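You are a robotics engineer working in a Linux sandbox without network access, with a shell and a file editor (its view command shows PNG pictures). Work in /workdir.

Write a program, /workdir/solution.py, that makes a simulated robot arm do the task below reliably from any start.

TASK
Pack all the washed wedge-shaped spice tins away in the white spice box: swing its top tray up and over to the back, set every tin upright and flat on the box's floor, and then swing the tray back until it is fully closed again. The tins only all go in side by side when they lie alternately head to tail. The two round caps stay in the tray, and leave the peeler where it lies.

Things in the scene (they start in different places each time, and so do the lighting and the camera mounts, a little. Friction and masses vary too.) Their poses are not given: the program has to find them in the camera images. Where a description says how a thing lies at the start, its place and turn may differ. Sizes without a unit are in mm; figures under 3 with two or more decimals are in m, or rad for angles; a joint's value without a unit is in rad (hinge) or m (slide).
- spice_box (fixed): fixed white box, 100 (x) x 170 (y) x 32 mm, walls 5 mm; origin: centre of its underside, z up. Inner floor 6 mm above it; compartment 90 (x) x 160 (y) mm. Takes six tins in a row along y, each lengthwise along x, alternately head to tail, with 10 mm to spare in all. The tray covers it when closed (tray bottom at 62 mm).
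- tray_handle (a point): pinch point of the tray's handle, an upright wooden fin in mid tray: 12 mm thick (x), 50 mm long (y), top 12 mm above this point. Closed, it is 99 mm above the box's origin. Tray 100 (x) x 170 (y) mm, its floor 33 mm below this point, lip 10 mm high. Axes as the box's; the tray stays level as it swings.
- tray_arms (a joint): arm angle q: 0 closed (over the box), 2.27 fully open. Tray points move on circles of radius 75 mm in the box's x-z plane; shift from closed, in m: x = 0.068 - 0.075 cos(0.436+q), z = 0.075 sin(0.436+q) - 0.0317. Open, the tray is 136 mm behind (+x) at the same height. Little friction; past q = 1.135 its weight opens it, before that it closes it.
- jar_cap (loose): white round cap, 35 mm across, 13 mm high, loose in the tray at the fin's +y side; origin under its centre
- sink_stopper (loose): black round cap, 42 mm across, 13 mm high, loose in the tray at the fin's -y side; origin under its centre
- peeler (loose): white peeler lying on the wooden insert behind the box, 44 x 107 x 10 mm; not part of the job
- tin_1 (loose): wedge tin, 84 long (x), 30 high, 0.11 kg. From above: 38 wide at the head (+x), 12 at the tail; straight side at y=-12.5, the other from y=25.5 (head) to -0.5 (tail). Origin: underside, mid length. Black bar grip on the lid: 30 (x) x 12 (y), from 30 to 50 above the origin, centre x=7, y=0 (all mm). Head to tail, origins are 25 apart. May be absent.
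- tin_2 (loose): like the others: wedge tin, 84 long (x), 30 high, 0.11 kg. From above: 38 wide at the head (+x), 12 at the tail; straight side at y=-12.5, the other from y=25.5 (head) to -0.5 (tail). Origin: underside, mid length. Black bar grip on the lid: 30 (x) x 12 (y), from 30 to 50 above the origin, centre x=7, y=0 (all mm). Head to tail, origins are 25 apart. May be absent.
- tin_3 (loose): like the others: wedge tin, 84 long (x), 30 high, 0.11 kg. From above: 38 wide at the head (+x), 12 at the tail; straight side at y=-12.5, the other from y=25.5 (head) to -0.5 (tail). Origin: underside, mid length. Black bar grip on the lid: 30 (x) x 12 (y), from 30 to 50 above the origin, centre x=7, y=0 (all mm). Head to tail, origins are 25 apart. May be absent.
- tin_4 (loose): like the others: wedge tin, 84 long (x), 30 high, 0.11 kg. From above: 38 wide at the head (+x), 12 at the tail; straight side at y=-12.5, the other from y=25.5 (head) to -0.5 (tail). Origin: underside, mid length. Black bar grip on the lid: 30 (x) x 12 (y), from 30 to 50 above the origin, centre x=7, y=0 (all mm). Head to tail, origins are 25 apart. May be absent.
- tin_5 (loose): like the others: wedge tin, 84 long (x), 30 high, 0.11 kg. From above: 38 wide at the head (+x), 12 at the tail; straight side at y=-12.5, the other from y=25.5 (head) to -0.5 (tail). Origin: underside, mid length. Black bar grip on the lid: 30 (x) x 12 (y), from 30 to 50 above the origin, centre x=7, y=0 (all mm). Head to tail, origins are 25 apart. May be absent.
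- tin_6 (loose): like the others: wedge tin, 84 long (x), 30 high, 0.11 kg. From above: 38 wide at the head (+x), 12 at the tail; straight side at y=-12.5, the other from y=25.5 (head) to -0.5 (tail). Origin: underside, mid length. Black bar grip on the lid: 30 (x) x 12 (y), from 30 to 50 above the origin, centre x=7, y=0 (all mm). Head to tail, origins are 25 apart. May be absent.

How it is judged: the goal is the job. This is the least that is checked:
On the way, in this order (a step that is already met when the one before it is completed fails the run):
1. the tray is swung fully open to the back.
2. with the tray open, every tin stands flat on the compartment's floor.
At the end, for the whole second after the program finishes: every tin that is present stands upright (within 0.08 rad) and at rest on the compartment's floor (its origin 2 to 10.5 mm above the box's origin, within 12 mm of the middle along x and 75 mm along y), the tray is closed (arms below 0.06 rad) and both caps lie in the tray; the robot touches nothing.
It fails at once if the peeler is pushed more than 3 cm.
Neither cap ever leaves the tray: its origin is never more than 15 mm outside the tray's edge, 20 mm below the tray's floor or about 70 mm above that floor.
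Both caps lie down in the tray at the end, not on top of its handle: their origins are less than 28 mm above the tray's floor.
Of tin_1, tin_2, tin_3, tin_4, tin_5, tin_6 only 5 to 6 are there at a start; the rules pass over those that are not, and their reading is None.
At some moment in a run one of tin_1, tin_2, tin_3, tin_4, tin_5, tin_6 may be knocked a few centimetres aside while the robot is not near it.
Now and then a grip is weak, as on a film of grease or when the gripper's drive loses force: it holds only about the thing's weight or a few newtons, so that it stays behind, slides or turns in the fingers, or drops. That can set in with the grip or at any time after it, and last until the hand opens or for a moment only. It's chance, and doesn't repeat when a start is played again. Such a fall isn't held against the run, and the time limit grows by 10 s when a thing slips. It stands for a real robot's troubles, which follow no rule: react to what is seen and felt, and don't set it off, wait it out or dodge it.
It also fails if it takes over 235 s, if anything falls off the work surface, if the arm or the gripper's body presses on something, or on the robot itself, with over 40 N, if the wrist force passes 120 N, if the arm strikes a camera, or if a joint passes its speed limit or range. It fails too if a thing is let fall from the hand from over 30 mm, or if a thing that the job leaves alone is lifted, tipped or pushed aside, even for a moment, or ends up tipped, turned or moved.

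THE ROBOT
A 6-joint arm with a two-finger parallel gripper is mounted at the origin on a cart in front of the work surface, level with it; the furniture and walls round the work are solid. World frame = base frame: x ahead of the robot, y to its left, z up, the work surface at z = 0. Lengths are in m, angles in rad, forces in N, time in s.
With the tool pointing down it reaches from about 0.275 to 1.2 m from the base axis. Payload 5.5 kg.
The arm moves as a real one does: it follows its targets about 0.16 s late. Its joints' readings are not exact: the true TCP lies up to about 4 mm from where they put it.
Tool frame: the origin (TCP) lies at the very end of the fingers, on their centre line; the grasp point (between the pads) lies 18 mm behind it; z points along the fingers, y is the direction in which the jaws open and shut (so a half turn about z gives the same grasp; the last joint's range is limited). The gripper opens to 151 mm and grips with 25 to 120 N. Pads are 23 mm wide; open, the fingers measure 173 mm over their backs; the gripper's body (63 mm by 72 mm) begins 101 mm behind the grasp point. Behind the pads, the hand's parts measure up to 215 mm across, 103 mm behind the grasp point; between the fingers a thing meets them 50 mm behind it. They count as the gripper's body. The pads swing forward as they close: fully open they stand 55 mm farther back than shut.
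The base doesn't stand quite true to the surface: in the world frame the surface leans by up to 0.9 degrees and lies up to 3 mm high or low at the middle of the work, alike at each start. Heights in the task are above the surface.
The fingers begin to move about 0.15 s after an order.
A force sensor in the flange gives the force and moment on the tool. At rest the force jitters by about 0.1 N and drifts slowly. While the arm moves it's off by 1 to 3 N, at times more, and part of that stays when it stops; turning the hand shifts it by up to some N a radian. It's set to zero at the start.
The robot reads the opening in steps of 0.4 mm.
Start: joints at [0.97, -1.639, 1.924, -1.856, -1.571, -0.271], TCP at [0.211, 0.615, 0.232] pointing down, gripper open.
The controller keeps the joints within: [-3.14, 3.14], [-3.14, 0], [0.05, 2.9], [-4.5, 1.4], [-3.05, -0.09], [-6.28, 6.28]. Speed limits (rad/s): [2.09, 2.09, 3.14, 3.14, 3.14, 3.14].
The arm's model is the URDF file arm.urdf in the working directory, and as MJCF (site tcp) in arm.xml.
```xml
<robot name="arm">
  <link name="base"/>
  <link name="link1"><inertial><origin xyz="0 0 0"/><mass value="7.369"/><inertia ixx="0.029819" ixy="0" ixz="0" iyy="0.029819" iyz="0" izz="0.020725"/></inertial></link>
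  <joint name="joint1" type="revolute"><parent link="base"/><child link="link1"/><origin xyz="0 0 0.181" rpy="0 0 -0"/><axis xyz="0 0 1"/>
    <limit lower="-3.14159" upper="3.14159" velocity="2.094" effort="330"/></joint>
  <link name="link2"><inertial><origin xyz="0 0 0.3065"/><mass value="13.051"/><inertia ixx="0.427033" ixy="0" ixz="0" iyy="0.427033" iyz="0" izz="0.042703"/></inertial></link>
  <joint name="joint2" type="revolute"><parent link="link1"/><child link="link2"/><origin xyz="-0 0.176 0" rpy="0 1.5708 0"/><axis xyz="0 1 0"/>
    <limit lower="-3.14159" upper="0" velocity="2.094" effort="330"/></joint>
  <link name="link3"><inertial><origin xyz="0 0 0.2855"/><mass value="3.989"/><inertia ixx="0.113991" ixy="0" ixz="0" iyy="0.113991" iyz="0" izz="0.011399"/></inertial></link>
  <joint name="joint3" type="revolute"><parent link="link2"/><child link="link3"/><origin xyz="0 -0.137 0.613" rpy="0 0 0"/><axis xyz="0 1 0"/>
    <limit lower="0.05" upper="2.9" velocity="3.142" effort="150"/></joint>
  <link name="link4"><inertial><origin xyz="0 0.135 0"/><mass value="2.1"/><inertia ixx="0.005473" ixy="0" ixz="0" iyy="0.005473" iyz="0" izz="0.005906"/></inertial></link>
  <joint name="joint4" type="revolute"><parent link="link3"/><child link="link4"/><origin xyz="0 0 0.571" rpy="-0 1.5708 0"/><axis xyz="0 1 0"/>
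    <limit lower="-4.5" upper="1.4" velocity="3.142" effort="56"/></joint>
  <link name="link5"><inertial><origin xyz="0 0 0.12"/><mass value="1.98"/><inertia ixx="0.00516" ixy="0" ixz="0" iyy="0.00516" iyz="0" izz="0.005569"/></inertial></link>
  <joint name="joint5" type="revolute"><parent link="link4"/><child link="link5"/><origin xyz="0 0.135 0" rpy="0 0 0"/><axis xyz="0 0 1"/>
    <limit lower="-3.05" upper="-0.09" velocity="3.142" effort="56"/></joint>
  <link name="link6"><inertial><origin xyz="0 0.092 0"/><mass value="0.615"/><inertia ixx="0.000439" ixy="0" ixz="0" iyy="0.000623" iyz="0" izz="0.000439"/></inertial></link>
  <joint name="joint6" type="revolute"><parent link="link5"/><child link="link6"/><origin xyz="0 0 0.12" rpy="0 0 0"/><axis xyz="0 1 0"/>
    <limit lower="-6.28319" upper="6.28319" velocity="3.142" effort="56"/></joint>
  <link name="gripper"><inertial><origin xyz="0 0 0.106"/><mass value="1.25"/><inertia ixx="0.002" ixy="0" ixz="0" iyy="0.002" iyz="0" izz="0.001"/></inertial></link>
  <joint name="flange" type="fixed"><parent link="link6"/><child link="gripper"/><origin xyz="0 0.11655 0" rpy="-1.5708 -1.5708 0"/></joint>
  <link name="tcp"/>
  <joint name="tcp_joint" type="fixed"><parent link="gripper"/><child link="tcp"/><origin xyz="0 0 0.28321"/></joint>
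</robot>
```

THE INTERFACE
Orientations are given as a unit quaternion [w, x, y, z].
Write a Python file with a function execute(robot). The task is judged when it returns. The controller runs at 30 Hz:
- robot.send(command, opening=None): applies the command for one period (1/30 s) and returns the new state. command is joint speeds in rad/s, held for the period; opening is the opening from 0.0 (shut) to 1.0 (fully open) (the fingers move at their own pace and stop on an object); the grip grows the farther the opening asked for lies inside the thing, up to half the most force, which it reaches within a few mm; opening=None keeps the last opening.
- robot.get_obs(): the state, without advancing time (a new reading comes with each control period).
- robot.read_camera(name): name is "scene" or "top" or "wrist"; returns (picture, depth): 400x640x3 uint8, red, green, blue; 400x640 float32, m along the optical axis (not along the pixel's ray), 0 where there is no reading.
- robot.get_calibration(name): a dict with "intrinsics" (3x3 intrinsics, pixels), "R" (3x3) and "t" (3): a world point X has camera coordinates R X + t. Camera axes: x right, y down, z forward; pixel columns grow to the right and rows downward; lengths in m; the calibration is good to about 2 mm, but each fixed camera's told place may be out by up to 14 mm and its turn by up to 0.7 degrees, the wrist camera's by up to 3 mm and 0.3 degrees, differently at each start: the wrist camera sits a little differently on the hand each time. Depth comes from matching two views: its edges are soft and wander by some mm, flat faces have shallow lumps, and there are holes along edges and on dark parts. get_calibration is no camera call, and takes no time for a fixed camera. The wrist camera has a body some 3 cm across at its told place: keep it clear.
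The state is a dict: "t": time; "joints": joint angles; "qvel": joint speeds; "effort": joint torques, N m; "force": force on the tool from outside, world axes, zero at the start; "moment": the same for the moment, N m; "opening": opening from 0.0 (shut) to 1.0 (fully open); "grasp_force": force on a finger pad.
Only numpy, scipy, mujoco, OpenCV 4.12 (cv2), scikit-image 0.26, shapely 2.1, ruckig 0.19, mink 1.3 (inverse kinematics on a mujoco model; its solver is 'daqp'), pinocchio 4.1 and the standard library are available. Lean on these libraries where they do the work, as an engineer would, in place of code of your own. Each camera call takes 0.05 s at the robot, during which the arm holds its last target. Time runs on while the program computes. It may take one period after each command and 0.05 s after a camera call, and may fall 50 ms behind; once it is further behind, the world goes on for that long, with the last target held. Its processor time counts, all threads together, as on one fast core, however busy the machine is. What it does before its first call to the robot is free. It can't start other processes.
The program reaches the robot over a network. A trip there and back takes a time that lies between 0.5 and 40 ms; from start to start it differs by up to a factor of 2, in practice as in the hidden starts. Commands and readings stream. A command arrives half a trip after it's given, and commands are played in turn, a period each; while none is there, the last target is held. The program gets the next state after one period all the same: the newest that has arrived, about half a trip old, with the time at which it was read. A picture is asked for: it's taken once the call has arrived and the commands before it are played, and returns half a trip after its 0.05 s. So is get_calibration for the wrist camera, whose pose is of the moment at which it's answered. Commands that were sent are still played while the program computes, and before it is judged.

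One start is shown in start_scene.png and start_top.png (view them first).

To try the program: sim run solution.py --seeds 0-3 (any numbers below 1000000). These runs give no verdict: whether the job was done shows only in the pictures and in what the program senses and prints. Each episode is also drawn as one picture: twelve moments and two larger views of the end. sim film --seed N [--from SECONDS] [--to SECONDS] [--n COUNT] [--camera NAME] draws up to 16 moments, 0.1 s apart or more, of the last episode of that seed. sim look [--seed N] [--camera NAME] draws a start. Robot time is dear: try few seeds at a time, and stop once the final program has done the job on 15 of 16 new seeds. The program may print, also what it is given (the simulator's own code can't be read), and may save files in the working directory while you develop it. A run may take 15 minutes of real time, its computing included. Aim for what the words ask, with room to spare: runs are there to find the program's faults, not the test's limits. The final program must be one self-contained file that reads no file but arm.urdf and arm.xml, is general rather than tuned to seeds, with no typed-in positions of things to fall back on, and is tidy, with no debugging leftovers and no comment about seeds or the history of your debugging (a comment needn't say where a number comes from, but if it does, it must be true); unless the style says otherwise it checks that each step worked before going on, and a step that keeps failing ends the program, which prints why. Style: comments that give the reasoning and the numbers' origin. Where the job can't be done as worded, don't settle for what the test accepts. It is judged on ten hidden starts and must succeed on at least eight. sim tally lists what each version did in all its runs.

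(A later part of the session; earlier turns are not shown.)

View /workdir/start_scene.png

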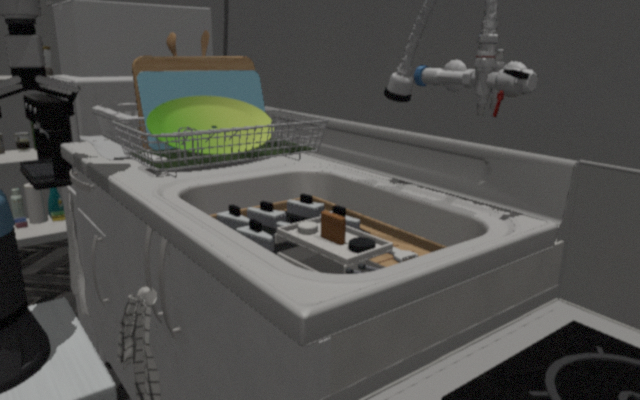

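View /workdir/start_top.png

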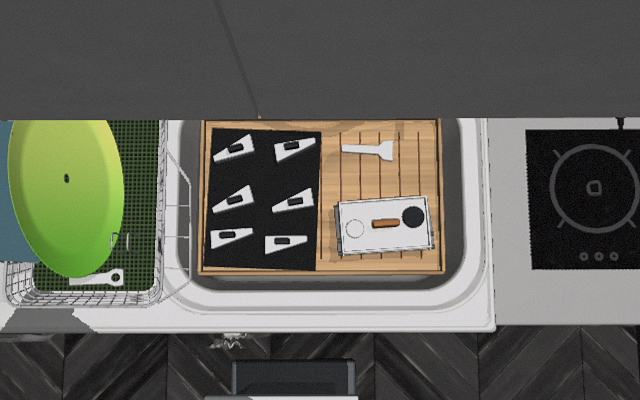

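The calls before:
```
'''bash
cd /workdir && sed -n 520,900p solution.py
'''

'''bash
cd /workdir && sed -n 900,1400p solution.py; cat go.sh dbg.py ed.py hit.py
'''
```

```text
        Returns whether it did; the hand is then left where it touched."""
        start, rest = self.pose[:3, 3], self.force()
        way = goal[:3, 3] - start
        way /= np.linalg.norm(way) + 1e-9
        path = self.path([goal], speed)
        for vector in np.vstack([path] + [path[-1]] * 7):     # 7 periods let the arm catch up
            self.step(vector)
            if (rest - self.force()) @ way > limit:
                # The target has run ahead of the arm; taking it back takes the force off.
                self.step(np.r_[self.measured()[:3, 3] - way * speed * DT / 2, vector[3:]])
                self.wait(0.17)
                return True
        return False

    def look(self):
        self.settle()
        return self.capture("wrist")

    def capture(self, name):
        picture, depth = self.robot.read_camera(name)
        calibration = self.robot.get_calibration(name)
        world = np.eye(4)
        world[:3, :3], world[:3, 3] = calibration["R"], calibration["t"]
        camera = np.linalg.inv(world @ self.work)
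        if name != "wrist":
            return View(picture, depth, calibration["intrinsics"], camera)
        camera[:3, 3] += self.pose[:3, :3] @ self.camera_shift
        return View(picture, depth, calibration["intrinsics"], camera, self.measured())


def profile(change, speed):
    """A jerk-limited straight move from zero to `change`, sampled every period."""
    order = ruckig.InputParameter(1)
    # The share of the way is what is planned, limited by whichever is slower: travel or turn.
    travel, turn = np.linalg.norm(change[:3]) + 1e-4, np.linalg.norm(change[3:]) + 1e-3
    order.target_position = [1.0]
    order.max_velocity = [min(speed / travel, 1.8 / turn)]
    order.max_acceleration = [min(0.8 / travel, 4.0 / turn)]
    order.max_jerk = [min(6.0 / travel, 30.0 / turn)]
    trajectory = ruckig.Trajectory(1)
    ruckig.Ruckig(1).calculate(order, trajectory)
    times = np.linspace(0, trajectory.duration, int(trajectory.duration / DT) + 2)
    return np.outer([trajectory.at_time(time)[0][0] for time in times], change)


class Obstacles:
    """What the hand and a carried tin must keep clear of while the tray is open."""

    def __init__(self, furniture, insert, insert_size):
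        far_edge = insert @ frame(x=insert_size[0] / 2)
        # A leaning hand swings the wrist out. It may go 0.1 m past the insert's sides and
        # front, where there is only air, but not past its far edge towards the tap.
        self.wrist_frame = insert
        self.wrist_zone = rectangle(insert_size[0] + 0.1, insert_size[1] + 0.2, -0.05)
        # The tap hangs some 5 cm behind the insert's far edge, from 0.24 above the box
        # (scene camera's depth); the wrist camera doesn't see it, so a fence stands in.
        fence = [out_of(far_edge, np.array([0.03, y, z]))
                 for y in np.arange(-0.32, 0.32, 0.02) for z in np.arange(0.22, 0.46, 0.02)]
        tray = [grid(rectangle(0.100, 0.170, OPEN_X), LIP_Z, 0.01),
                grid(rectangle(0.012, 0.050, OPEN_X), FIN_Z, 0.01)]
        # The arms' upper edges rise from 26 mm at x = 0 to 69 mm at x = 90 mm (wrist camera).
        arms = [(x, y, min(0.024 + x / 2, 0.069)) for x in np.arange(0, 0.135, 0.008) for y in (-0.098, 0.098)]
        cells = np.unique(np.rint(furniture / 0.008), axis=0, return_index=True)[1]
        self.points = np.vstack([furniture[cells], fence, *tray, arms])

    def clearance(self, vectors, opening, tin_in_hand=None, points=None):
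        """The least room round the hand, and the tin in it, over some pose vectors: from
        the fixed obstacles, or from the points given."""
        # Outline, bottom and top of the fingers, their links, the body, the flange and
        # the camera: sizes from the task, the links' from the wrist camera's depth.
        parts = [(rectangle(PAD, opening + 2 * FINGER), 0, 0.045),
                 (rectangle(0.042, opening + 0.064), 0.045, 0.150),
                 (rectangle(0.072, 0.072), 0.119, 0.250),
                 (rectangle(0.092, 0.092), 0.250, 0.400),
                 (rectangle(0.090, 0.040, 0.072) + [0, -0.025], 0.203, 0.243)]
        least = 0.03
        for vector in vectors:
            hand = frame(*vector)
            wrist = into(self.wrist_frame, out_of(hand, np.array([0, 0, 0.4])))     # 0.4 m: arm.xml
            least = min(least, -outside(self.wrist_zone, wrist))
            local = into(hand, self.points if points is None else points)
            local = local[(abs(local[:, 0] - 0.025) < 0.11) & (abs(local[:, 1]) < 0.075)]
            gaps = [outside_prism(*part, local) for part in parts]
            if tin_in_hand is not None:
                gaps.append(outside_tin(into(tin_in_hand, local)))
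            least = np.min(gaps, initial=least)
        return least


# ---------------------------------------------------------------- the job

class Packer:
    def __init__(self, robot):
        self.arm = Arm(robot)
        self.insert = None      # the middle of the wooden insert, turned like the robot's base
        self.insert_size = None
        self.obstacles = None
        self.side = None        # +1 or -1: the side of the box, along y, on which the mat lies
        self.tins = []          # every tin's pose as last seen
        self.count = FEWEST_TINS    # how many there are at least
        self.held = None        # the pose, in the hand's frame, of the tin that was gripped

    def run(self):
        self.find_box()
        self.swing_tray(OPEN_ANGLE)
        self.measure_box()
        self.pack()
        self.swing_tray(0.0)
        print(f"done: {len(self.tins)} tins packed and the tray shut at {self.arm.state['t']:.0f} s")

    # ---- finding things

    def find_insert(self, view):
        """The insert is the largest level patch of wood, rim included. Returns its height."""
        wood = ndimage.binary_opening(view.wood) & np.isfinite(view.points[..., 2])
        if wood.sum() < 2000:
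            raise Failure("the wooden insert can't be seen")
        level = np.median(view.points[wood, 2])
        wood &= abs(view.points[..., 2] - level - 0.007) < 0.02
        patches = ndimage.label(cv2.dilate(wood.astype(np.uint8), np.ones((9, 9))))[0]
        points = view.points[wood & (patches == np.bincount(patches[wood]).argmax())]
        low, high = np.percentile(points, [0.5, 99.5], axis=0)
        self.insert, self.insert_size = frame(*(low + high)[:2] / 2, level), (high - low)[:2]
        return level

    def survey_pose(self):
        """High in front of the cabinet, leaning so that the camera takes in the whole insert."""
        return self.insert @ frame(0.03 - self.insert_size[0] / 2, 0, 0.35, pitch=-0.29)

    def over_insert(self, points, inset=0.0):
        return outside(rectangle(*self.insert_size), into(self.insert, points)) < -inset

    def find_box(self):
        """Locate the box, make it the work frame, and note the tins and obstacles round it."""
        arm = self.arm
        self.find_insert(arm.capture("top"))
        survey = self.survey_pose()
        # Rising first takes the hand over the dish rack.
        arm.move(moved(arm.pose, z=survey[2, 3]), survey, speed=0.45, blend=0.08)
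        overview = arm.look()
        level = self.find_insert(overview)
        box, close_views = self.measure_tray(self.find_fin(overview, level))
        box = self.touch_fin(box)

        arm.set_work_frame(box)
        self.insert = leaned(moved(np.linalg.inv(box) @ self.insert, z=0.0), UP)
        self.side = np.sign(self.insert[1, 3])
        for view in (overview, *close_views):
            view.points, view.camera = into(box, view.points), np.linalg.inv(box) @ view.camera
        beside_box = self.over_insert(overview.points, 0.01) & (outside(BOX, overview.points) > 0.02)
        self.tins = find_standing_tins(overview, beside_box)
        self.count = max(self.count, len(self.tins))
        # Furniture is what overhangs the insert higher than the fin, or stands close round it.
        points = np.vstack([view.points[view.solid][::3] for view in (overview, *close_views)])
        high = points[:, 2] > np.where(self.over_insert(points), 0.14, 0.05)
        self.obstacles = Obstacles(points[high & self.over_insert(points, -0.14)], self.insert, self.insert_size)
        print(f"found the box and {len(self.tins)} tins")

    def find_fin(self, view, level):
        """The box's rough pose, from the only wood that stands 111 mm above the insert."""
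        points = view.points
        fin = points[self.over_insert(points, 0.04) & view.wood & (abs(points[..., 2] - level - FIN_Z) < 0.01)]
        if len(fin) < 30:
            raise Failure("the tray's handle can't be seen")
        middle, heading = long_axis(fin[fin[:, 2] > np.median(fin[:, 2]) - 0.003])
        return frame(*middle[:2], middle[2] - FIN_Z, heading % np.pi - np.pi / 2)

    def measure_tray(self, box):
        """The box's pose from the shut tray, and the views taken. Seen from opposite sides the
        camera's error has opposite signs: the mean is the truth, half the difference the error."""
        arm = self.arm
        arm.opening = WIDE
        fits, normals, views = [], [], []
        for yaw in (0.0, np.pi):
            arm.move(box @ frame(z=TRAVEL_Z + 0.01, yaw=yaw) @ frame(x=-0.06))
            view = arm.look()
            # The surface leans. Bare wood only: the mat's thickness would tilt the plane.
            floor = view.wood & (abs(into(box, view.points)[..., 2]) < 0.008) & self.over_insert(view.points, 0.02)
            normals.append(fit_plane(view.points[floor][::3])[0])
            fits.append(fit_wall(view, leaned(box, normals[-1]), LIP_Z, 0.003))
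            views.append(view)
        box = leaned(frame(*(coordinates(fits[0]) + coordinates(fits[1])) / 2), np.sum(normals, axis=0))
        arm.camera_shift[:2] = into(box, fits[1][:3, 3])[:2]
        local = into(box, views[0].points)
        fin = outside_prism(rectangle(0.006, 0.040), FIN_Z - 0.006, FIN_Z + 0.006, local) < 0
        return box @ frame(z=np.median(local[fin, 2]) - FIN_Z), views

    def touch_fin(self, box):
        """The box's pose with its height put right by touching the fin with shut fingers."""
        arm = self.arm
        arm.opening = 0.0
        above = box @ frame(z=FIN_Z + 0.007, yaw=-np.pi / 2)
        arm.move(above @ frame(z=0.012), above)
        arm.settle()
        if not arm.probe(above @ frame(z=-0.014), speed=0.006, limit=3):
            raise Failure("the tray's handle isn't where it was seen")
        arm.camera_shift[2] = into(box, arm.pose[:3, 3])[2] - FIN_Z
        arm.move(above @ frame(z=0.004))
        return box @ frame(z=arm.camera_shift[2])

    def box_view_pose(self):
        return frame(0.035, 0, TRAVEL_Z, np.pi)

    def measure_box(self):
        """Take the work frame from the box's own rim, seen from the side on which the
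        camera is when a tin goes in, so that what error is left in its place cancels."""
        self.arm.move(self.box_view_pose())
        self.arm.set_work_frame(fit_wall(self.arm.look(), np.eye(4), RIM_Z, 0.005))

    def observe(self, middle, radius):
        """Look for tins within a radius of a point and bring the list of them up to date."""
        view = self.arm.look()
        points = view.points
        region = self.over_insert(points, 0.005) & (points[..., 2] < 0.12)
        region &= np.linalg.norm(points[..., :2] - middle, axis=-1) < radius
        for outline in (OPEN_TRAY, *OPEN_ARMS):
            region &= (outside(outline, points) > 0.002) | (points[..., 2] > LIP_Z + 0.04)
        found = find_standing_tins(view, region)
        # The insert's own rim is 20 mm high and lies within 15 mm of its edge.
        found += find_fallen_tins(view, region & self.over_insert(points, 0.018), found)

        def stale(tin):
            top = bar_top(tin)
            nothing_there = (view.seen_at(out_of(tin, BAR_SPOTS))[:, 2] < 0.012).all() and top[2] > 0.04
            return nothing_there or any(np.linalg.norm(top - bar_top(new)) < 0.018 for new in found)

        self.tins = found + [tin for tin in self.tins if not stale(tin)]
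        return view, found

    def inspect_box(self):
        self.travel(self.box_view_pose())
        self.tins = [tin for tin in self.tins if outside(BOX, bar_top(tin)) > 0]
        return self.observe(np.zeros(2), 0.13)

    def survey(self):
        """Look over the whole insert for tins."""
        # The wrist can only rise once it is out from under the cabinet.
        foot = self.insert @ frame(0.05 - self.insert_size[0] / 2, 0, TRAVEL_Z + 0.02, -np.pi / 2)
        self.travel(foot)
        self.arm.opening = STROKE
        self.arm.move(self.survey_pose())
        self.observe(self.insert[:2, 3], 0.4)
        self.arm.opening = WIDE
        self.arm.move(foot)

    # ---- the tray

    def tray_angle(self):
        """Back off from the fin and read the arms' angle from where its top is."""
        arm = self.arm
        arm.move(moved(arm.pose, z=max(TRAVEL_Z, arm.pose[2, 3])),
                 frame(arm.pose[0, 3], 0.035, TRAVEL_Z, -np.pi / 2))
        view = arm.look()
        zone = outside_prism(rectangle(0.18, 0.03, OPEN_X / 2), FIN_Z - 0.01, FIN_Z + 0.05, view.points) < 0
        fin = view.points[zone & view.solid]
        if len(fin) < 30:
            raise Setback("the tray's handle can't be seen")
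        x, _, z = np.median(fin[fin[:, 2] > np.percentile(fin[:, 2], 90) - 0.003], axis=0)
        angles = np.linspace(0, OPEN_ANGLE, 228)
        return min(angles, key=lambda angle: np.linalg.norm(tray_shift(angle) - [x, 0, z - FIN_Z]))

    def swing_tray(self, goal):
        angle = OPEN_ANGLE - goal
        for _ in range(4):
            try:
                self.swing(angle, goal)
            except Setback as setback:
                print(f"swinging the tray: {setback}")
            self.arm.open(WIDE)
            angle = self.tray_angle()
            if abs(angle - goal) < 0.035:
                return
            print(f"the tray's arms stand at {angle:.2f} rad instead of {goal:.2f}")
        raise Failure("the tray can't be swung to its stop")

    def swing(self, start, goal):
        """Pinch the fin and lead it round its circle, giving way to any other force."""
        arm = self.arm
        # The pads' middle is on the pinch point with the TCP 30 mm below the fin's top;
        # 3 mm less leaves room over the caps.
        shut = frame(z=FIN_Z - 0.027, yaw=-np.pi / 2)
        pinch = frame(*tray_shift(start)) @ shut
        arm.opening = WIDE
        arm.move(moved(arm.pose, z=max(TRAVEL_Z, arm.pose[2, 3])), pinch @ frame(z=0.04), blend=0.005)
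        arm.move(pinch, speed=0.08)
        arm.settle()
        rest = arm.force()
        arm.open(0.0095)    # 2.5 mm inside the fin: a grip of some 30 N, which can still slide
        if arm.state["grasp_force"] < 12:
            raise Setback("no firm grip on the fin")

        direction = np.sign(goal - start)
        # It stops 0.01 rad short: the tray's weight takes it the last 0.7 mm.
        arcs = profile(np.array([0.075 * (abs(goal - start) - 0.01), 0, 0, 0, 0, 0]), 0.035)[:, 0]
        progress, give = 0.0, np.zeros(3)
        for _ in range(3 * len(arcs)):
            angle = start + direction * np.interp(progress, range(len(arcs)), arcs) / 0.075
            arm.step(coordinates(frame(*tray_shift(angle) + give) @ shut))
            force = arm.force() - rest
            tangent = direction * np.array([np.sin(0.436 + angle), 0, np.cos(0.436 + angle)])
            at_stop = force @ tangent < -12 and abs(goal - angle) < 0.3
            if progress >= len(arcs) or at_stop:
                arm.settle()
                return
            if arm.state["grasp_force"] < 0.3 and arm.gap() < 0.0102:
                raise Setback("the fin slipped out")
            # If the fin shifts in the fingers the circle no longer fits: slow down, to a halt
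            # at 20 N, and yield. The first 4 N are the tray's weight and the sensor's error.
            # Against the 14 N/mm measured on the fin and the arm's lag, 0.12 mm/s per N is
            # well damped.
            progress += np.clip((20 - np.linalg.norm(force)) / 10, 0, 1)
            across = force - tangent * (force @ tangent)
            give += across * max(0.0, 1 - 4 / (np.linalg.norm(across) + 1e-6)) * 1.2e-4 * DT
        raise Setback("the tray jams")

    # ---- moving among the obstacles

    def clearance(self, goals, opening, tin_in_hand=None, start=None):
        path = self.arm.path(goals, start=start)
        way = np.cumsum(np.linalg.norm(np.diff(path, axis=0, prepend=path[:1]) * [1, 1, 1, 0.1, 0.1, 0.1], axis=1))
        every_12_mm = np.unique(way // 0.012, return_index=True)[1]
        return self.obstacles.clearance(path[[*every_12_mm[1:], -1]], opening, tin_in_hand)

    def clearest(self, routes, opening, tin_in_hand=None, start=None):
        """The first route that keeps the margin or else the roomiest, and its clearance."""
        best = (-np.inf, None)
        for route in routes:
            room = self.clearance(route, opening, tin_in_hand, start)
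            best = max(best, (room, route), key=lambda option: option[0])
            if room >= MARGIN:
                break
        return best

    def travel(self, goal, opening=WIDE):
        """Take the empty hand to a pose, staying over the tins' bars on the way."""
        def backed_off(pose, z):
            return pose @ frame(z=max(0.0, z - pose[2, 3]) / pose[2, 2])

        here = self.arm.pose
        free, up, over = backed_off(here, 0.075), backed_off(here, TRAVEL_Z), backed_off(goal, TRAVEL_Z)
        hub = self.insert[:2, 3]
        routes = [[free, goal],
                  [free, moved(free, y=goal[1, 3]), goal],
                  [up, over, goal],
                  [up, leaned(up, UP), leaned(over, UP), over, goal],
                  [free, moved(up, *hub), moved(over, *hub), over, goal],
                  [free, moved(free, y=hub[1]), moved(over, *hub), goal]]
        room, route = self.clearest(routes, max(opening, self.arm.opening))
        if room < 0:
            raise Setback("there is no clear way for the hand")

        def open_when_free():
            if self.arm.pose[2, 3] > 0.07:
                self.arm.opening = opening

        self.arm.move(*route, blend=0.01, watch=open_when_free)

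    # ---- the row in the box

    def slot(self, index, along):
        """A tin in the row. `along` runs towards the mat's side. The first has its
        straight side to the end wall, and each next one is turned by half a turn."""
        yaw = np.pi * (index + (self.side < 0))
        return frame(0, self.side * along, FLOOR_Z, yaw)

    @staticmethod
    def packed(index):
        """Where along the row a tin is when there are no gaps before it."""
        return -HALF_ROW + PITCH * (index + 0.5)

    def free_span(self, row):
        """Between which places along the row the next tin fits."""
        index = len(row)
        last = HALF_ROW - (-TIN[:, 1].min() if index % 2 else TIN[:, 1].max())
        first = self.packed(index)
        if row:
            first = max(first, self.side * row[-1][1, 3] + PITCH - 0.003)
            while footprint(self.slot(index, first)).intersects(footprint(row[-1])):
                first += 0.0005
        return first, last
```

```text

    @staticmethod
    def seated(tin):
        return (tilt(tin) < 0.06 and abs(tin[2, 3] - FLOOR_Z) < 0.003
                and abs(tin[0, 3]) < 0.010 and abs(tin[1, 3]) < 0.073)

    def row(self):
        """The tins that stand as they should, from the far end on. A gap before one is
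        no fault as long as the next tin, which will close it, can still go in."""
        row = []
        for tin in sorted(filter(self.seated, self.tins), key=lambda tin: self.side * tin[1, 3]):
            first, last = self.free_span(row + [tin])
            full = len(row) + 1 >= max(len(self.tins), self.count)
            if tin[:3, 0] @ self.slot(len(row), 0)[:3, 0] < np.cos(0.15) or (last - first < 0.005 and not full):
                break
            row.append(tin)
        return row

    # ---- the tins

    def pack(self):
        searched = upset = False
        for _ in range(3 * MOST_TINS + 2):      # leaves two more tries a tin
            try:
                if upset:       # whatever went wrong with a tin in the hand may have changed the row
                    self.inspect_box()
                    upset = False
                seated = sum(map(self.seated, self.tins))
                if seated == MOST_TINS or (searched and seated == len(self.tins) >= self.count):
                    return
                if seated < len(self.tins):
                    searched = False
                    self.transfer()
                elif searched:
                    raise Failure(f"only {seated} of {self.count} tins can be found")
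                else:
                    self.survey()
                    self.inspect_box()
                    searched = True
            except Setback as setback:
                print(f"{self.arm.state['t']:.0f} s: {setback}")
                upset |= self.held is not None
                self.empty_hand()
        raise Failure("too many tries at the tins have failed")

    def gate(self):
        """Where carried tins line up: off the box's open end, on its centre line."""
        return frame(0, self.side * 0.135)

    def unpacked(self):
        """The tins not in the row: those astray in or on the box, and the others."""
        row = self.row()
        astray, others = [], []
        for tin in self.tins:
            if not any(tin is placed for placed in row):
                (astray if footprint(tin).intersects(Polygon(BOX)) else others).append(tin)
        return astray, others

    def next_tin(self):
        """What is astray comes first, from the top; then the tin nearest the gate, so that
        none is carried over another."""
        astray, others = self.unpacked()
        if astray:
            return max(astray, key=lambda tin: tin[2, 3] + 0.1 * self.side * tin[1, 3])
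        return min(others, key=lambda tin: apart(tin, self.gate()), default=None)

    def forget(self, tin):
        self.tins = [other for other in self.tins if other is not tin]

    def transfer(self):
        """Take one tin to the end of the row."""
        # A tin may have been knocked since it was last seen, so look again from close by.
        guess = self.next_tin()
        if outside(COMPARTMENT, bar_top(guess)) < 0:
            view, found = self.inspect_box()
        else:
            self.travel(self.view_pose(guess))
            self.forget(guess)
            view, found = self.observe(guess[:2, 3], 0.09)
        tin = self.next_tin()
        if not any(tin is new for new in found) or apart(tin, guess) > 0.07:
            print(f"{self.arm.state['t']:.0f} s: a tin has moved")
            return

        index = len(self.row())
        first, last = self.free_span(self.row())
        slot_is_free = all(other is tin for other in self.unpacked()[0])
        opening = self.opening_for(view, tin)
        plan = self.plan(tin, opening, index, first, last) if slot_is_free and tilt(tin) < 0.15 else None
        if plan is None:
            # It leans, lies, or can't go straight to its place: stand it on the mat first.
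            self.pick(tin, *self.rescue_grip(view, tin, opening))
            self.set_down()
            return
        grip, route, entry = plan
        self.pick(tin, grip, opening)
        self.arm.move(*route, speed=CARRY_SPEED, watch=self.check_grip)
        self.place(index, entry)
        self.inspect_box()
        if len(self.row()) <= index:
            raise Setback("the tin doesn't stand in the row")

    @staticmethod
    def grip(turn, lean, depth):
        """A hand pose in the tin's frame: turned about the bar, leaning along the pads' faces,
        with the fingertips `depth` past the point leaned about and 2 mm over the lid."""
        height = LID_Z + 0.002 + PAD / 2 * abs(np.sin(lean)) + depth * np.cos(lean)
        return frame(BAR_X, 0, height, turn) @ frame(pitch=lean) @ frame(z=-depth)

    def grips(self, index):
        """Grips across the bar, which centre the tin and square it up, best first: upright
        unless the hand must lean away from the dish rack, and with the camera ending up on
        the robot's side of the box, from where the box was measured."""
        def cost(grip):
            return tilt(grip) + 0.4 * ((self.slot(index, 0) @ grip)[0, 0] > 0)

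        return sorted((self.grip(turn, lean, 0.008) for turn in (0.0, np.pi)
                       for lean in np.linspace(-0.45, 0.45, 7)), key=cost)

    def view_pose(self, tin):
        """A free pose with the tin in front of the fingers, turned for the grip if possible."""
        heading = coordinates(tin @ self.grips(len(self.row()))[0])[3]
        yaws = (heading, np.pi, heading + np.pi, 0.0)
        for yaw, ahead, aside in itertools.product(yaws, (0.055, 0.03), (0.0, 0.06, -0.06)):
            pose = frame(*tin[:2, 3], TRAVEL_Z, yaw) @ frame(-ahead, aside)
            if self.obstacles.clearance([coordinates(pose)], WIDE) > 2 * MARGIN:
                return pose
        raise Failure("a tin lies where the hand can't look at it")

    @staticmethod
    def opening_for(view, tin):
        """How far the jaws may open across a tin's bar, given what stands beside it."""
        local = into(tin, view.points[view.solid])
        beside = local[(abs(local[:, 0] - BAR_X) < 0.016) & (abs(local[:, 1]) > 0.012)
                       & (abs(local[:, 2] - BAR_Z) < 0.014)]
        nearest = np.sort(np.r_[abs(beside[:, 1]), [1.0] * 10])[9]      # the tenth nearest, to skip noise
        return np.clip(2 * (nearest - FINGER - 0.002), NARROW, WIDE)

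    def plan(self, tin, opening, index, first, last):
        """A grip, a route to the box and a place along the row to go in at, or None."""
        most_room, best = 0.002, None
        for grip in self.grips(index):
            room = self.obstacles.clearance([coordinates(tin @ grip @ frame(z=z)) for z in (0, 0.03)], opening)
            if room <= most_room:
                continue
            # Go in with up to 6 mm of play, or farther back if the hand can't get that close.
            entry = max(min(first + 0.006, (first + last) / 2), self.reach(grip, index) + 0.002)
            if entry > last - 0.002:
                continue
            hover = moved(self.slot(index, entry), z=CARRY_Z)
            routes = [[pose @ grip for pose in route] for route in self.carry_routes(tin, hover)]
            on_the_way, route = self.clearest(routes, 0.012, np.linalg.inv(grip), tin @ grip)
            if min(room, on_the_way) > most_room:
                most_room, best = min(room, on_the_way), (grip, route, entry)
            if most_room >= MARGIN:
                break
        return best

    def reach(self, grip, index):
        """How far towards its packed place the hand can take a tin: the dish rack's handle
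        overhangs one end of the sink. Tins left short are pushed home by the next ones."""
        along = self.packed(index) - 0.0015
        while along < HALF_ROW and self.obstacles.clearance(
                [coordinates(moved(self.slot(index, along), z=z) @ grip) for z in (FLOOR_Z, CARRY_Z)], NARROW) < MARGIN:
            along += 0.003
        return along

    def carry_routes(self, tin, end):
        """Lists of tin poses that lead to a pose at carrying height. They go low, so that a
        tin that drops lands on its foot, and round the open tray rather than over it."""
        lifted = lowest_at(tin, CARRY_Z)
        if max(outside(BOX, tin[:3, 3]), outside(BOX, end[:3, 3])) < 0:
            return [[lifted, end]]
        gate_x, gate_y = self.gate()[:2, 3]
        gate = moved(end, gate_x, gate_y)
        clear = self.side * max(self.side * tin[1, 3], 0.165)
        routes = [[lifted, gate, end],
                  [lifted, moved(lifted, gate_x, gate_y), gate, end],
                  [lifted, moved(lifted, y=clear), moved(gate, y=clear), end]]
        if outside(BOX, tin[:3, 3]) > 0.03:     # draw it out from under the tray's edge first
            low = frame(z=0.004) @ tin
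            routes.append([low, moved(low, y=clear), moved(lifted, y=clear), moved(gate, y=clear), end])
        return routes

    def holding(self):
        # The pads give: the 12 mm bar reads as 7 mm, or 5 mm when it has slid to their tips.
        return self.arm.gap() > 0.002

    def check_grip(self):
        if not self.holding():
            raise Setback("the tin slipped out of the fingers")

    def pick(self, tin, grip, opening):
        arm = self.arm
        self.travel(tin @ grip @ frame(z=0.028), opening)
        arm.opening = opening
        arm.settle()
        if arm.probe(tin @ grip, speed=0.04, limit=8):
            raise Setback("the fingers came down on something")
        arm.open(0.0)
        gap, force = arm.gap(), arm.state["grasp_force"]
        if not self.holding() or gap > opening - 0.003 or force < 20:
            arm.open(opening)
            raise Setback(f"no firm grip on the bar ({gap * 1000:.0f} mm, {force:.0f} N)")
        self.forget(tin)
        self.held = np.linalg.inv(grip)

    def release(self, opening):
        """Let go, note where the tin should now be, and draw the fingers off its bar."""
        arm = self.arm
        self.tins.append(arm.pose @ self.held)
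        self.held = None
        arm.open(opening)
        arm.move(arm.pose @ frame(z=0.024), speed=0.08)

    def measure_held(self):
        """See where the tin sits in the fingers now: it may have slid or turned on the pads."""
        view = self.arm.look()
        hand = self.arm.pose
        bar = frame(BAR_X, 0, BAR_Z - 0.008)

        def score(tin):
            there, through, visible = agreement(view, tin, LID_SPOTS)
            return (there - through) / max(visible, 0.2)    # the fingers hide over half the lid

        guesses = [hand @ self.held @ frame(z=-sunk) @ bar @ frame(pitch=pitch) @ np.linalg.inv(bar)
                   for sunk in (0, 0.004, 0.008, 0.012) for pitch in sorted(np.arange(-0.5, 0.51, 0.1), key=abs)]
        tin = refine_tin(view, max(guesses, key=score), held=True)
        self.check_grip()
        if score(tin) < 0.5:
            raise Setback("the tin in the hand can't be made out")
        self.held = leaned(np.linalg.inv(hand) @ tin, self.held[:3, 1], axis=1)

    def place(self, index, entry):
        """From above the row's end: lower the tin, slide it home and let go."""
        arm = self.arm
        slot = self.slot(index, entry)
        for _ in range(2):
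            self.measure_held()
            grip = np.linalg.inv(self.held)
            if self.obstacles.clearance([coordinates(slot @ grip)], NARROW) < 0.002:
                raise Setback("the tin has turned too far in the fingers")
            # Line up, then feel the way down to just above the floor.
            arm.move(moved(slot, z=CARRY_Z) @ grip, speed=0.1, watch=self.check_grip)
            arm.settle()
            blocked = arm.probe(slot @ frame(z=0.0015) @ grip, speed=0.03, limit=6)
            self.check_grip()
            if not blocked or (arm.pose @ self.held)[2, 3] < FLOOR_Z + 0.004:
                break
            arm.move(moved(slot, z=CARRY_Z) @ grip, speed=0.1, watch=self.check_grip)
        else:
            raise Setback("the tin doesn't go in")

        if index < MOST_TINS - 1:
            # Slide up to the row and push it home: briskly, then slowly for the last 4.5 mm.
            # Four tins drag with under 5 N, so a force above that means a closed row.
            home = self.reach(grip, index)
            for along, speed, limit in ((home + 0.0045, 0.025, 10), (home, 0.006, 6)):
                goal = moved(arm.pose, y=(self.slot(index, along) @ grip)[1, 3])
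                if along < entry and arm.probe(goal, speed, limit):
                    arm.move(frame(y=self.side * 0.0008) @ arm.pose)    # room for the finger to open
                    arm.settle()
                    break
        arm.probe(frame(z=-0.0035) @ arm.pose, speed=0.008, limit=3)
        self.release(NARROW)

    # ---- putting things right

    def empty_hand(self):
        """After a setback: set down the tin that is still held, or note where it was lost."""
        if self.holding() and self.held is not None:
            try:
                self.set_down()
            except Setback as setback:
                if self.holding() and self.held is not None:
                    raise Failure(f"a tin can't be set down: {setback}") from setback
        if self.held is not None:
            self.tins.append(moved(self.arm.measured() @ self.held, z=0.0))
            self.held = None

    def rescue_grip(self, view, tin, opening):
        """A grip and an opening for a tin in any pose. If the bar's sides are out of reach
        its ends are used, leaning as far towards the tin's own up as the hand can."""
        across = sorted(self.grips(0), key=lambda grip: tilt(tin @ grip))
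        level = np.clip(np.arctan(-tin[2, 0] / (tin[2, 1] + 1e-9)), -0.35, 0.35)    # keeps the jaws level
        along = [self.grip(level + turn, lean, 0.003)
                 for lean in sorted(np.linspace(-1.6, 1.6, 33), key=abs) for turn in (-np.pi / 2, np.pi / 2)]
        # What lies round the tin, the surface included, is in the way too. For a standing tin
        # gripped across its bar the opening has allowed for that already.
        around = view.points[view.solid]
        distance = outside_tin(into(tin, around))
        around = around[(distance > 0.005) & (distance < 0.12)]
        for grips, width, allowed_for in ((across, opening, tilt(tin) < 0.15), (along, 0.044, False)):
            for grip in grips:
                poses = [coordinates(tin @ grip @ frame(z=z)) for z in (0, 0.03)]
                if (tilt(tin @ grip) < MOST_LEAN and self.obstacles.clearance(poses, width) > MARGIN
                        and (allowed_for or self.obstacles.clearance(poses, width, points=around) > 0)):
                    return grip, width
        raise Failure("a tin lies where the hand can't take it")

    def set_down(self):
        """Put the held tin on a free spot on the mat's side, as upright as the hand can lean."""
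        arm = self.arm
        grip = np.linalg.inv(self.held)
        # A tin rights itself from up to about 0.55 rad (its centre of mass over its bottom edge).
        # If that can't be had with room to spare it is laid down again for a better grip.
        short = max(0.0, tilt(grip) - MOST_LEAN)
        lying = short > 0.4
        short = tilt(grip) if lying else short
        axis = np.cross(grip[:3, 2], UP)
        attitude = np.eye(4)
        attitude[:3, :3] = Rotation.from_rotvec(short * axis / (np.linalg.norm(axis) + 1e-9)).as_matrix()

        taken = Polygon(rectangle(0.30, 0.21, 0.09))    # the box, the open tray and the peeler under it
        for tin in self.tins:
            taken = taken.union(footprint(tin))
        places = out_of(self.insert, grid(rectangle(*self.insert_size), 0, 0.025, inset=0.06))
        spots = [frame(x, y, 0, yaw) @ attitude for x, y, _ in places if self.side * y > 0.13
                 for yaw in np.arange(8) * np.pi / 4]
        # Roomy spots first, and among those the ones near the gate.
        spots.sort(key=lambda spot: 0.1 * apart(spot, self.gate()) - min(footprint(spot).distance(taken), 0.03))
        others = np.vstack([grid(BOX, RIM_Z, 0.01)] + [out_of(tin, BODY_SPOTS) for tin in self.tins])
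        opening = arm.gap() + 0.014
        for spot in spots[:200]:
            down = lowest_at(spot, 0.0) @ grip
            poses = [down]
            if lying:       # the next grip must have room to lean towards the tin's lid
                poses.append(leaned(down, UP + np.tan(MOST_LEAN) * spot[:3, 2] * [1, 1, 0]))
            poses = [coordinates(pose) for pose in poses]
            if (footprint(spot).distance(taken) < 0.008
                    or self.obstacles.clearance(poses, opening) < 2 * MARGIN
                    or self.obstacles.clearance(poses, opening, points=others) < 2 * MARGIN):
                continue
            routes = self.carry_routes(arm.pose @ self.held, lowest_at(spot, CARRY_Z))
            room, route = self.clearest([[pose @ grip for pose in route] for route in routes], arm.gap(), self.held)
            if room < 0.002:
                continue
            arm.move(*route, speed=CARRY_SPEED, watch=self.check_grip)
            arm.settle()
            if not arm.probe(frame(z=0.003) @ down, speed=0.03, limit=6):
                arm.probe(frame(z=-0.005) @ down, speed=0.008, limit=3)
            # Contact higher than the tin can have slid means that something is in the way.
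            if arm.pose[2, 3] < down[2, 3] + 0.018:
                self.release(opening)
                return
            taken = taken.union(footprint(spot))
        raise Failure("there is nowhere to set the tin down")


def execute(robot):
    try:
        Packer(robot).run()
    except (Failure, Setback) as failure:
        print(f"stopped: {failure}")
cat solution.py dbg.py $2 > dev.py; sim run dev.py --seeds $1

# ---- development hooks
import pickle, traceback, os, time as _t
np.set_printoptions(precision=4,suppress=True,linewidth=200)
_S=[];_L=[]
def _f(T):
    c=coordinates(T); return '(%.1f %.1f %.1f | %.1f %.1f %.1f)'%(*c[:3]*1000,*np.degrees(c[3:]))
_vi=View.__init__
def _v(s,*a):
    _vi(s,*a); _S.append((_P.arm.state['t'],a))
View.__init__=_v
_st=Arm.step
def _s(s,v):
    _st(s,v); _L.append(np.r_[s.state['t'],v,s.force(),s.gap(),s.state['grasp_force'],s.measured()[:3,3]])
Arm.step=_s
_pr=Arm.probe
def _p(s,g,speed,limit):
    n=len(_L);f=s.force();r=_pr(s,g,speed,limit)
    if VERB and len(_L)>n:print('    probe %.1f'%s.state['t'],r,'left',((g[:3,3]-s.pose[:3,3])*1000).round(1),'dF',(s.force()-f).round(1))
    return r
Arm.probe=_p
def _wrap(name,fmt):
    o=getattr(Packer,name)
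    def w(s,*a):
        r=o(s,*a); print('  %.1f'%s.arm.state['t'],name,fmt(s,a,r)); return r
    setattr(Packer,name,w)
VERB=False
_wrap('find_box',lambda s,a,r:(_f(s.arm.work),s.arm.camera_shift*1000,_f(s.insert),s.insert_size,[_f(t) for t in s.tins],len(s.obstacles.points)))
_wrap('measure_box',lambda s,a,r:_f(s.arm.work))
_wrap('tray_angle',lambda s,a,r:r)
_wrap('observe',lambda s,a,r:' '.join(_f(t)+'%.2f'%support(r[0],t) for t in r[1]))
_wrap('plan',lambda s,a,r:r and 'grip %s open %.1f legs %d entry %.1f span %.1f %.1f'%(_f(r[0]),a[1]*1000,len(r[1]),r[2]*1000,a[3]*1000,a[4]*1000))
_wrap('measure_held',lambda s,a,r:_f(s.held)+' gap %.1f F %.0f'%(s.arm.gap()*1000,s.arm.state['grasp_force']))
_wrap('rescue_grip',lambda s,a,r:(_f(r[0]),r[1],'hand',_f(a[1]@r[0])))
_wrap('set_down',lambda s,a,r:(_f(s.tins[-1]),'hand',_f(s.arm.pose)))
def execute(robot):
    global _P
    _P=Packer(robot)
    try: _P.run()
    except (Failure,Setback) as e: print('stopped:',e)
    except Exception: print(traceback.format_exc())
    n='d/r_%d.pkl'%(_t.time()*10%1e7); print(n)
    pickle.dump(dict(S=_S,L=np.array(_L),insert=_P.insert,size=_P.insert_size,obs=_P.obstacles and _P.obstacles.points,work=_P.arm.work),open(n,'wb'))
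    L=np.array(_L);w=(L[:,10]>.003)&(L[:,10]<.0135)&(L[:,3]>.05)&(L[:,3]<.1)&(L[:,11]<45)&(L[:,0]>30)&(abs(L[:,4]+np.pi/2)>1e-4)
    if w.any():print('weak',L[w][::max(1,w.sum()//8)][:,[0,11]].round(1).tolist())
s=open('solution.py').read()
def rep(a,b):
    global s
    assert s.count(a)==1,(s.count(a),a); s=s.replace(a,b)
def between(a,b,new):
    global s
    assert s.count(a)==1,(s.count(a),a); i=s.index(a);j=s.index(b,i); s=s[:i]+new+s[j:]
def save(): open('solution.py','w').write(s)

_pk=Packer.pick
def _pk2(s,tin,grip,op):
    try:_pk(s,tin,grip,op)
    except Setback as e:
        if 'came down' in str(e): raise Failure('dev stop')
        raise
Packer.pick=_pk2
_s1=Arm.step;_H=[]
def _s2(s,v):
    _s1(s,v);R=(s.work@s.pose)[:3,:3];_H.append((s.state['force']@R,s.state['moment']@R))
    if len(_H)>6 and np.linalg.norm(_H[-1][0]-_H[-6][0])>14: print('hit %.2f'%s.state['t'],'F',(_H[-1][0]-_H[-6][0]).round(1),'M',(_H[-1][1]-_H[-6][1]).round(2),_f(s.work@s.measured()))
Arm.step=_s2
```

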